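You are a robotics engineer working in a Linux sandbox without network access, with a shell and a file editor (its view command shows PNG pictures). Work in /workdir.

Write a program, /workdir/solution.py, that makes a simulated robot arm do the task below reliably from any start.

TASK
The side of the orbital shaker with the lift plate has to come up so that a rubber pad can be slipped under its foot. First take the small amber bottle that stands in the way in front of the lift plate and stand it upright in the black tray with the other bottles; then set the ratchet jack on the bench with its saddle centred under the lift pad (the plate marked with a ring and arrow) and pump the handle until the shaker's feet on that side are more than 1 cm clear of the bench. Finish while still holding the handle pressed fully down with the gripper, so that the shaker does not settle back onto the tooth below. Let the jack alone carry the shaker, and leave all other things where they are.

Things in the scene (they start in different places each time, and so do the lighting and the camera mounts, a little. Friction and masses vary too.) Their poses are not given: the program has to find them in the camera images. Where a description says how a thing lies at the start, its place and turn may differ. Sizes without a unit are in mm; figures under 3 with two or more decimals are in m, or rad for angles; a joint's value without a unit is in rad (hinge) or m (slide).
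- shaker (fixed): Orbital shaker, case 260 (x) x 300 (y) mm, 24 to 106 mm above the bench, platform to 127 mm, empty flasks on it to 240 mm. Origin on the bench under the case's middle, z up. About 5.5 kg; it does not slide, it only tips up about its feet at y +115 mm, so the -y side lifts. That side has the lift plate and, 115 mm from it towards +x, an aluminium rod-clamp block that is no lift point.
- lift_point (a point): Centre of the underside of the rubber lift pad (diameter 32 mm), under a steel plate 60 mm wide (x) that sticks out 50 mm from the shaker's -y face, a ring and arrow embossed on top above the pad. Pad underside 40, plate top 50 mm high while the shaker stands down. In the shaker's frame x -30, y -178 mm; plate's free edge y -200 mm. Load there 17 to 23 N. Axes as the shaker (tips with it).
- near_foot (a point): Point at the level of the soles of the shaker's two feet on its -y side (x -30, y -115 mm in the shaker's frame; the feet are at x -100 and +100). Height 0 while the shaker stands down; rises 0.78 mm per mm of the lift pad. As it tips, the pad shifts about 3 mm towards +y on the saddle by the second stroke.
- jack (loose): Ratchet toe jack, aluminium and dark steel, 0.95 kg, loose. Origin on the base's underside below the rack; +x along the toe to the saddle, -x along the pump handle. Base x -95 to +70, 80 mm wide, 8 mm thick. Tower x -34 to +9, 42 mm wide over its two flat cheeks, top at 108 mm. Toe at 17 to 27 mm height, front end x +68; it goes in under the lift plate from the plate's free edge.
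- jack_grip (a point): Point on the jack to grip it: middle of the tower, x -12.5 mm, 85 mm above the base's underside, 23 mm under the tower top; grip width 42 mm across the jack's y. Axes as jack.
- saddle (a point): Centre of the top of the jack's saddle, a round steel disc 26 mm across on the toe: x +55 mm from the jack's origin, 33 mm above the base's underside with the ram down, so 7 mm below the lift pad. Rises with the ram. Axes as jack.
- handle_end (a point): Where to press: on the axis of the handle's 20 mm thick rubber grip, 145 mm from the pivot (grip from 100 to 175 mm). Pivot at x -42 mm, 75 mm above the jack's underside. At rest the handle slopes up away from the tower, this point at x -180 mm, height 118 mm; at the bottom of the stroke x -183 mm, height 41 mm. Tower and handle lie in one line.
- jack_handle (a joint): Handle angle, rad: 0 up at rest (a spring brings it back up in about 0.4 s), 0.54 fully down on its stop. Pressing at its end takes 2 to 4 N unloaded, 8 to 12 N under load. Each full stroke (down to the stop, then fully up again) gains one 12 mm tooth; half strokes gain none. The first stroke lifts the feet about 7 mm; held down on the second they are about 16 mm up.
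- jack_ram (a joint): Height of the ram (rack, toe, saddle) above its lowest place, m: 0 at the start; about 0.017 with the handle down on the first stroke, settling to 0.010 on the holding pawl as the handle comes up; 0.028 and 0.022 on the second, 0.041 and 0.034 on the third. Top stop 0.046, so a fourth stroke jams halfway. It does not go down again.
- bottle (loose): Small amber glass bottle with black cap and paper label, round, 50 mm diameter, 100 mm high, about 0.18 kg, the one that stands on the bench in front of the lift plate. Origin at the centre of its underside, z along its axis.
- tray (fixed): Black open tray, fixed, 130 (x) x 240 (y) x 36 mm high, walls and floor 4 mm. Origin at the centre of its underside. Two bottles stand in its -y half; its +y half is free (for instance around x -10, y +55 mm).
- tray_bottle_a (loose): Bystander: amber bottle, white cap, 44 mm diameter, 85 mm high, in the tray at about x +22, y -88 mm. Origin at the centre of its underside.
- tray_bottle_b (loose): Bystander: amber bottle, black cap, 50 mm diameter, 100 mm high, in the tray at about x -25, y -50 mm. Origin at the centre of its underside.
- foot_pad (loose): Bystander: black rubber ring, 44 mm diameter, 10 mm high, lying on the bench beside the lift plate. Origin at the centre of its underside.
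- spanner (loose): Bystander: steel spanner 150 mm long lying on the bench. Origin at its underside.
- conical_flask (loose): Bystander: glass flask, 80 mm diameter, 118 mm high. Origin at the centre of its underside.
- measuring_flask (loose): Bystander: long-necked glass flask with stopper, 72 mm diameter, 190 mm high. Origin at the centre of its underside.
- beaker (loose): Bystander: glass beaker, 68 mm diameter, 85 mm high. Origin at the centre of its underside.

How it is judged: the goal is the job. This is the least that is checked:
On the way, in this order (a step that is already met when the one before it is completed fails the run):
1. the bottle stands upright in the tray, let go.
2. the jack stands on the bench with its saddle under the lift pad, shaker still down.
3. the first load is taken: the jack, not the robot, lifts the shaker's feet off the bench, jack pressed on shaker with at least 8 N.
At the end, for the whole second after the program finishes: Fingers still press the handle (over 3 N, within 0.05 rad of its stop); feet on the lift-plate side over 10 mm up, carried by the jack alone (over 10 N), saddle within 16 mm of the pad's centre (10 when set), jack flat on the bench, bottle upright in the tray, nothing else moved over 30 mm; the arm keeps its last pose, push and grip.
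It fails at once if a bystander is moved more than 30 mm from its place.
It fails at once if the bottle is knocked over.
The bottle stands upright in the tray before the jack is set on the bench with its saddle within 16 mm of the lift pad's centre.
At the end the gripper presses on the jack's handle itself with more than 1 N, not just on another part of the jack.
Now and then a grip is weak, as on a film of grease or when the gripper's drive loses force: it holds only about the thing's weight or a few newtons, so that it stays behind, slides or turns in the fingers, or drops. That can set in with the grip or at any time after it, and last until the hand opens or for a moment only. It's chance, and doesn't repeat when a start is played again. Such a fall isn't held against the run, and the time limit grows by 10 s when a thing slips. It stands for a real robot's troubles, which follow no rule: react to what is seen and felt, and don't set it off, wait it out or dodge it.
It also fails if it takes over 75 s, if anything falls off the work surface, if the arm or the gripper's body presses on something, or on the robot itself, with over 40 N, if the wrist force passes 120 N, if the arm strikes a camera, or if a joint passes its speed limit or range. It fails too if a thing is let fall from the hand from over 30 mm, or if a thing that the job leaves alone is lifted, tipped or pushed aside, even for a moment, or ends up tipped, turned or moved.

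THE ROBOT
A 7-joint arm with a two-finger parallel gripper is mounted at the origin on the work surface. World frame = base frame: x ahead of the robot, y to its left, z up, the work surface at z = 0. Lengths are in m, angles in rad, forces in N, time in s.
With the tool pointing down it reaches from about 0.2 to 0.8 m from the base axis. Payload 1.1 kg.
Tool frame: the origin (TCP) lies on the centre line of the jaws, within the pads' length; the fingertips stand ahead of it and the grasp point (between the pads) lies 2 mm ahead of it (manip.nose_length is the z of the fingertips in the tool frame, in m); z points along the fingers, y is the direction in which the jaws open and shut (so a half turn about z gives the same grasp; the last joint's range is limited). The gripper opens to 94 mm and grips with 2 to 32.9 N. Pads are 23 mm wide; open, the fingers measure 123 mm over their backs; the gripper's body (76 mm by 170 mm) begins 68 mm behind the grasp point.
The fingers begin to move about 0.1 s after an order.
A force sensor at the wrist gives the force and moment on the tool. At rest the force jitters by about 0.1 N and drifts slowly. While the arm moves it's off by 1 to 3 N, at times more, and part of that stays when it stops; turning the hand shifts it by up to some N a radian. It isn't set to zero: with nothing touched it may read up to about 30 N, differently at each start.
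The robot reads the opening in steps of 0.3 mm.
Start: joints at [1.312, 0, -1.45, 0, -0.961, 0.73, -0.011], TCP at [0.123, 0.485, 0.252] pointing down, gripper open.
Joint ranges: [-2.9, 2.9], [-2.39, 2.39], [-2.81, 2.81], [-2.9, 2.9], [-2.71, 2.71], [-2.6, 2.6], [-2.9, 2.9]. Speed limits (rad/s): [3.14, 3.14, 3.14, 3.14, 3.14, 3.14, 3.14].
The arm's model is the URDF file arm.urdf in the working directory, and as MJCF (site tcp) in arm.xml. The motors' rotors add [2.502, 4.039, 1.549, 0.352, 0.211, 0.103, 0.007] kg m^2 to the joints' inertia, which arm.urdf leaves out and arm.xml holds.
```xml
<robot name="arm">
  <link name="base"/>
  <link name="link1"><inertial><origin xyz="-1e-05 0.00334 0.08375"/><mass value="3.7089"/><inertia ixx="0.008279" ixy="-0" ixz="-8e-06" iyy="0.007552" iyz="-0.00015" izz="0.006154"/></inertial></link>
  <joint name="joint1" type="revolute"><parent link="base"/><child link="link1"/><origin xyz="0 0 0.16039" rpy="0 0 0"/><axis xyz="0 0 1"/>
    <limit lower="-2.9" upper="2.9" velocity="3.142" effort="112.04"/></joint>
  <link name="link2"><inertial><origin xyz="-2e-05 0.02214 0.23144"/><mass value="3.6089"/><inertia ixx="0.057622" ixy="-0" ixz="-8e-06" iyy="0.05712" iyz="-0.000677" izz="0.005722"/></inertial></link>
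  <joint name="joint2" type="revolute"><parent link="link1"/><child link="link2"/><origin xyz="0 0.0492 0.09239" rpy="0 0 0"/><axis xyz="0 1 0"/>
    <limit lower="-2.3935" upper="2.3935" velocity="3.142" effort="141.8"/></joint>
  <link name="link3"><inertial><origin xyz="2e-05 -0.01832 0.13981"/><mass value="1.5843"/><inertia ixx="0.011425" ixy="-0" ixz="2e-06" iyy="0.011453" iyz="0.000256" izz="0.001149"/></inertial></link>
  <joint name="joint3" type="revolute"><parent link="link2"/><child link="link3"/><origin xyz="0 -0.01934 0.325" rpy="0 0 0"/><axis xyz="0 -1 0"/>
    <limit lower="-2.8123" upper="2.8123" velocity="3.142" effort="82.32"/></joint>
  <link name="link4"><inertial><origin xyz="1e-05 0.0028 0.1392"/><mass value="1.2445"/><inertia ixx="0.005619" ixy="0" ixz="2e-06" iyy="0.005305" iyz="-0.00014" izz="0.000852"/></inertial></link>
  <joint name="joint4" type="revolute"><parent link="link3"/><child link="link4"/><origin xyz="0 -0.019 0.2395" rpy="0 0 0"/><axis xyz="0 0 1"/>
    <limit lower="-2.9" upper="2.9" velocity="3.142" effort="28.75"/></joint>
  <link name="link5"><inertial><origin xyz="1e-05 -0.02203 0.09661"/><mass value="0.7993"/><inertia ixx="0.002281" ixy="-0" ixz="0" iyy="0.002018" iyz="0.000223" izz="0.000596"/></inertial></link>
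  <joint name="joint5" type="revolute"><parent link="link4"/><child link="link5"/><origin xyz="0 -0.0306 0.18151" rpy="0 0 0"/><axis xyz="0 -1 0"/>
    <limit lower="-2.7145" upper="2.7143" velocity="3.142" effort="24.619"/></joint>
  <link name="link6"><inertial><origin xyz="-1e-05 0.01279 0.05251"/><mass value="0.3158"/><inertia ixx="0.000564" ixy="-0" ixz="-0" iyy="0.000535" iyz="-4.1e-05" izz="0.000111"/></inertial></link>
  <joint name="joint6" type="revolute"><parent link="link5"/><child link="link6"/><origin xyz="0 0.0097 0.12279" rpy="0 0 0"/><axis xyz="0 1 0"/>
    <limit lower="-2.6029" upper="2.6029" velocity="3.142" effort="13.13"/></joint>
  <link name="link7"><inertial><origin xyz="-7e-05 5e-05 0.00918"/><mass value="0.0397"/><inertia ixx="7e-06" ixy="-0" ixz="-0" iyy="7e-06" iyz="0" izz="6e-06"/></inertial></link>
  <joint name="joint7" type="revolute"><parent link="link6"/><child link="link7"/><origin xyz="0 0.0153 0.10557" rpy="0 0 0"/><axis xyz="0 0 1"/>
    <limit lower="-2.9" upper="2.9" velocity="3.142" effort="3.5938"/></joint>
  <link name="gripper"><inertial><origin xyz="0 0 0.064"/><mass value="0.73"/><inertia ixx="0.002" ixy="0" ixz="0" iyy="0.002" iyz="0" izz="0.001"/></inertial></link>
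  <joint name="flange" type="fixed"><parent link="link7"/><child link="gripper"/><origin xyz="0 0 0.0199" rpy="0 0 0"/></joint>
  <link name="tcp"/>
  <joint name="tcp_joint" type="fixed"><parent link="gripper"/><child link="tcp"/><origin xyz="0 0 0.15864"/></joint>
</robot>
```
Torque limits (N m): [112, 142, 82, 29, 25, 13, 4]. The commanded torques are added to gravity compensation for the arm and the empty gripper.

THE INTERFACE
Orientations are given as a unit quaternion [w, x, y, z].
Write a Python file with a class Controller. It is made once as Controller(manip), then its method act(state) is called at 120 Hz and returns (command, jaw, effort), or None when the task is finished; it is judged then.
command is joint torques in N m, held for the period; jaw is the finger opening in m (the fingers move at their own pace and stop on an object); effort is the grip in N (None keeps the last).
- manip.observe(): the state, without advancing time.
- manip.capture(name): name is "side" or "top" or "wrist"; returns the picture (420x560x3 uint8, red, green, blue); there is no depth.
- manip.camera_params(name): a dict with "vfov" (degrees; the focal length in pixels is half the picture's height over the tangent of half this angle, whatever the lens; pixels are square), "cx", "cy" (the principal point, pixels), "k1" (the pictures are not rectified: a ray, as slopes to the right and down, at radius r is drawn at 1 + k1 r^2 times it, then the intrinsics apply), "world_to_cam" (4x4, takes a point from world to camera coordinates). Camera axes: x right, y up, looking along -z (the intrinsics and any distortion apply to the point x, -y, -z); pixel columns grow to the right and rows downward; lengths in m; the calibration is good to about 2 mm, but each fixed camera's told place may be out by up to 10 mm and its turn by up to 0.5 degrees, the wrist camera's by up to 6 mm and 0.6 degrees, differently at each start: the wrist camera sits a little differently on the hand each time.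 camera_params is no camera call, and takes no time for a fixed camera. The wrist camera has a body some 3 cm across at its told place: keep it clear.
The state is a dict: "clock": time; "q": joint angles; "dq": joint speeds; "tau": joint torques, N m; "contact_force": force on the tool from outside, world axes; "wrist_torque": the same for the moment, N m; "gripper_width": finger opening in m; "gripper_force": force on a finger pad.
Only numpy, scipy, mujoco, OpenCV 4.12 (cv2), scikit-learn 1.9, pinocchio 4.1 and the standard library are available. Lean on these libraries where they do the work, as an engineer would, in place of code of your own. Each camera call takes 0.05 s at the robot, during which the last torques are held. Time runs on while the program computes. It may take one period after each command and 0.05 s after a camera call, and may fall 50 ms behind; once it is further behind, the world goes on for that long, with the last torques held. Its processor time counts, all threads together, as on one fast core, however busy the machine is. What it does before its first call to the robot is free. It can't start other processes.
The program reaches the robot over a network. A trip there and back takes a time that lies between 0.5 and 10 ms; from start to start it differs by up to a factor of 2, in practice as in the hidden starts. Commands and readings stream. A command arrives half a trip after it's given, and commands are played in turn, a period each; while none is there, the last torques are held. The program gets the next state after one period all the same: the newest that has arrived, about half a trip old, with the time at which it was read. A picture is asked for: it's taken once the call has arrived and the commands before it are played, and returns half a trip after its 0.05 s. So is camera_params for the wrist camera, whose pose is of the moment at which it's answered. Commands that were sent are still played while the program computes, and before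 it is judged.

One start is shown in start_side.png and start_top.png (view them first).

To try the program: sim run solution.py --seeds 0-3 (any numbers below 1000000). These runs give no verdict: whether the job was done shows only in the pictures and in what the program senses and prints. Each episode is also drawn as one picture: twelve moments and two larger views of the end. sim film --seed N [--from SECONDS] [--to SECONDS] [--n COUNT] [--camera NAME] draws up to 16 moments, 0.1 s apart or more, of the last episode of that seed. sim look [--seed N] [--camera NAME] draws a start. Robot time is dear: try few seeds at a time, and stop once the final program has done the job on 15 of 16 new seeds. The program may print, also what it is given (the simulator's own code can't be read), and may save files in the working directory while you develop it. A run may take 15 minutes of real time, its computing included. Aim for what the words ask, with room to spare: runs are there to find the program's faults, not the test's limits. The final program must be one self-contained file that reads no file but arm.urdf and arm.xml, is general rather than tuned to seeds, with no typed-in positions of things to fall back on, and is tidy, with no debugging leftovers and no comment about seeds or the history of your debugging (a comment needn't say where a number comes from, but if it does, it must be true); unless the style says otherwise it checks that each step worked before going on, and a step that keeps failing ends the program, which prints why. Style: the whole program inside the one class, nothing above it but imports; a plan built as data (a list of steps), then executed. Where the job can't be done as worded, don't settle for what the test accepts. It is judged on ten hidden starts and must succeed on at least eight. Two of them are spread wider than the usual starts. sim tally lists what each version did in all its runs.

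View /workdir/start_side.png

View /workdir/start_top.png

```bash
cd /workdir; ls -la; cat arm.xml; sim --help; nproc; python3 -c "import mujoco;print(mujoco.__version__)"
```

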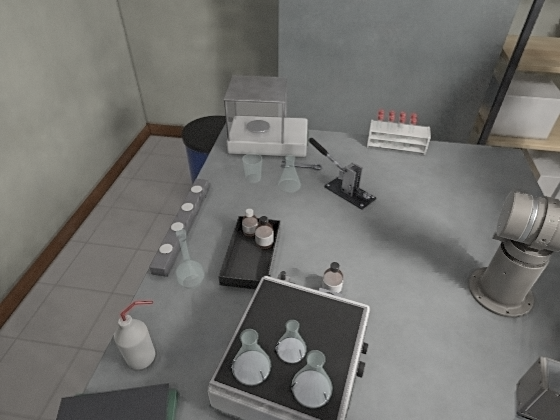

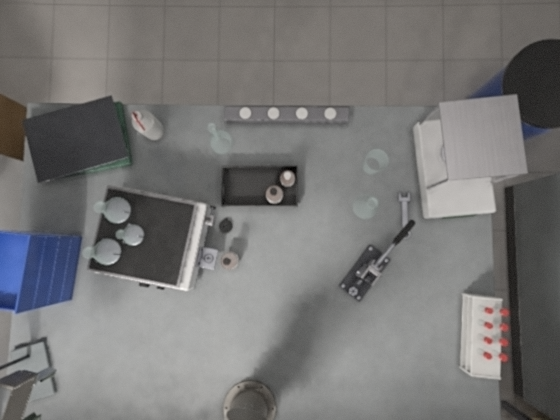

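```text
total 588
drwxr-xr-x  3 agent agent   4096 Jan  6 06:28 .
drwxr-xr-x 23 root  root    4096 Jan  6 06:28 ..
-rw-r--r--  1 agent agent   3451 Jan  1  1970 arm.urdf
-rw-r--r--  1 agent agent   2389 Jan  1  1970 arm.xml
drwxr-xr-x  2 agent agent   4096 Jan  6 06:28 pics
-rw-r--r--  1 agent agent 301674 Jan  1  1970 start_side.png
-rw-r--r--  1 agent agent 278379 Jan  1  1970 start_top.png
<mujoco model="arm">
  <compiler angle="radian" eulerseq="XYZ"/>
  <worldbody>
    <body name="link1" pos="0 0 0.16039" euler="0 0 0">
      <joint name="joint1" axis="0 0 1" range="-2.9 2.9" armature="2.5"/>
      <inertial pos="-1e-05 0.00334 0.08375" mass="3.7089" fullinertia="0.008279 0.007552 0.006154 -0 -8e-06 -0.00015"/>
      <body name="link2" pos="0 0.0492 0.09239" euler="0 0 0">
        <joint name="joint2" axis="0 1 0" range="-2.3935 2.3935" armature="4.04"/>
        <inertial pos="-2e-05 0.02214 0.23144" mass="3.6089" fullinertia="0.057622 0.05712 0.005722 -0 -8e-06 -0.000677"/>
        <body name="link3" pos="0 -0.01934 0.325" euler="0 0 0">
          <joint name="joint3" axis="0 -1 0" range="-2.8123 2.8123" armature="1.55"/>
          <inertial pos="2e-05 -0.01832 0.13981" mass="1.5843" fullinertia="0.011425 0.011453 0.001149 -0 2e-06 0.000256"/>
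          <body name="link4" pos="0 -0.019 0.2395" euler="0 0 0">
            <joint name="joint4" axis="0 0 1" range="-2.9 2.9" armature="0.352"/>
            <inertial pos="1e-05 0.0028 0.1392" mass="1.2445" fullinertia="0.005619 0.005305 0.000852 0 2e-06 -0.00014"/>
            <body name="link5" pos="0 -0.0306 0.18151" euler="0 0 0">
              <joint name="joint5" axis="0 -1 0" range="-2.7145 2.7143" armature="0.211"/>
              <inertial pos="1e-05 -0.02203 0.09661" mass="0.7993" fullinertia="0.002281 0.002018 0.000596 -0 0 0.000223"/>
              <body name="link6" pos="0 0.0097 0.12279" euler="0 0 0">
                <joint name="joint6" axis="0 1 0" range="-2.6029 2.6029" armature="0.103"/>
                <inertial pos="-1e-05 0.01279 0.05251" mass="0.3158" fullinertia="0.000564 0.000535 0.000111 -0 -0 -4.1e-05"/>
                <body name="link7" pos="0 0.0153 0.10557" euler="0 0 0">
                  <joint name="joint7" axis="0 0 1" range="-2.9 2.9" armature="0.00653"/>
                  <inertial pos="-7e-05 5e-05 0.00918" mass="0.0397" fullinertia="7e-06 7e-06 6e-06 -0 -0 0"/>
                  <body name="gripper" pos="0 0 0.0199" euler="0 0 0">
                    <inertial pos="0 0 0.064" mass="0.73" diaginertia="0.002 0.002 0.001"/>
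                    <site name="tcp" pos="0 0 0.15864"/>
                  </body>
                </body>
              </body>
            </body>
          </body>
        </body>
      </body>
    </body>
  </worldbody>
</mujoco>usage: sim [-h] {run,look,film,tally} ...

positional arguments:
  {run,look,film,tally}

options:
  -h, --help            show this help message and exit
4
3.10.0
```

```bash
cd /workdir; for c in run look film tally; do sim $c --help; done; for s in 0 1 2; do sim look --seed $s; done; ls pics; sim tally
```

```text
usage: sim run [-h] [--seeds SEEDS] [--film] program

positional arguments:
  program

options:
  -h, --help     show this help message and exit
  --seeds SEEDS
  --film
usage: sim look [-h] [--seed SEED] [--camera CAMERA]

options:
  -h, --help       show this help message and exit
  --seed SEED
  --camera CAMERA
usage: sim film [-h] [--seed SEED] [--from START] [--to STOP] [--n N]
                [--camera CAMERA]

options:
  -h, --help       show this help message and exit
  --seed SEED
  --from START
  --to STOP
  --n N
  --camera CAMERA
usage: sim tally [-h] [program]

positional arguments:
  program

options:
  -h, --help  show this help message and exit
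picture: /workdir/pics/look_1.png
picture: /workdir/pics/look_2.png
picture: /workdir/pics/look_3.png
look_1.png
look_2.png
look_3.png
no runs yet
```

View /workdir/pics/look_1.png

View /workdir/pics/look_2.png

View /workdir/pics/look_3.png

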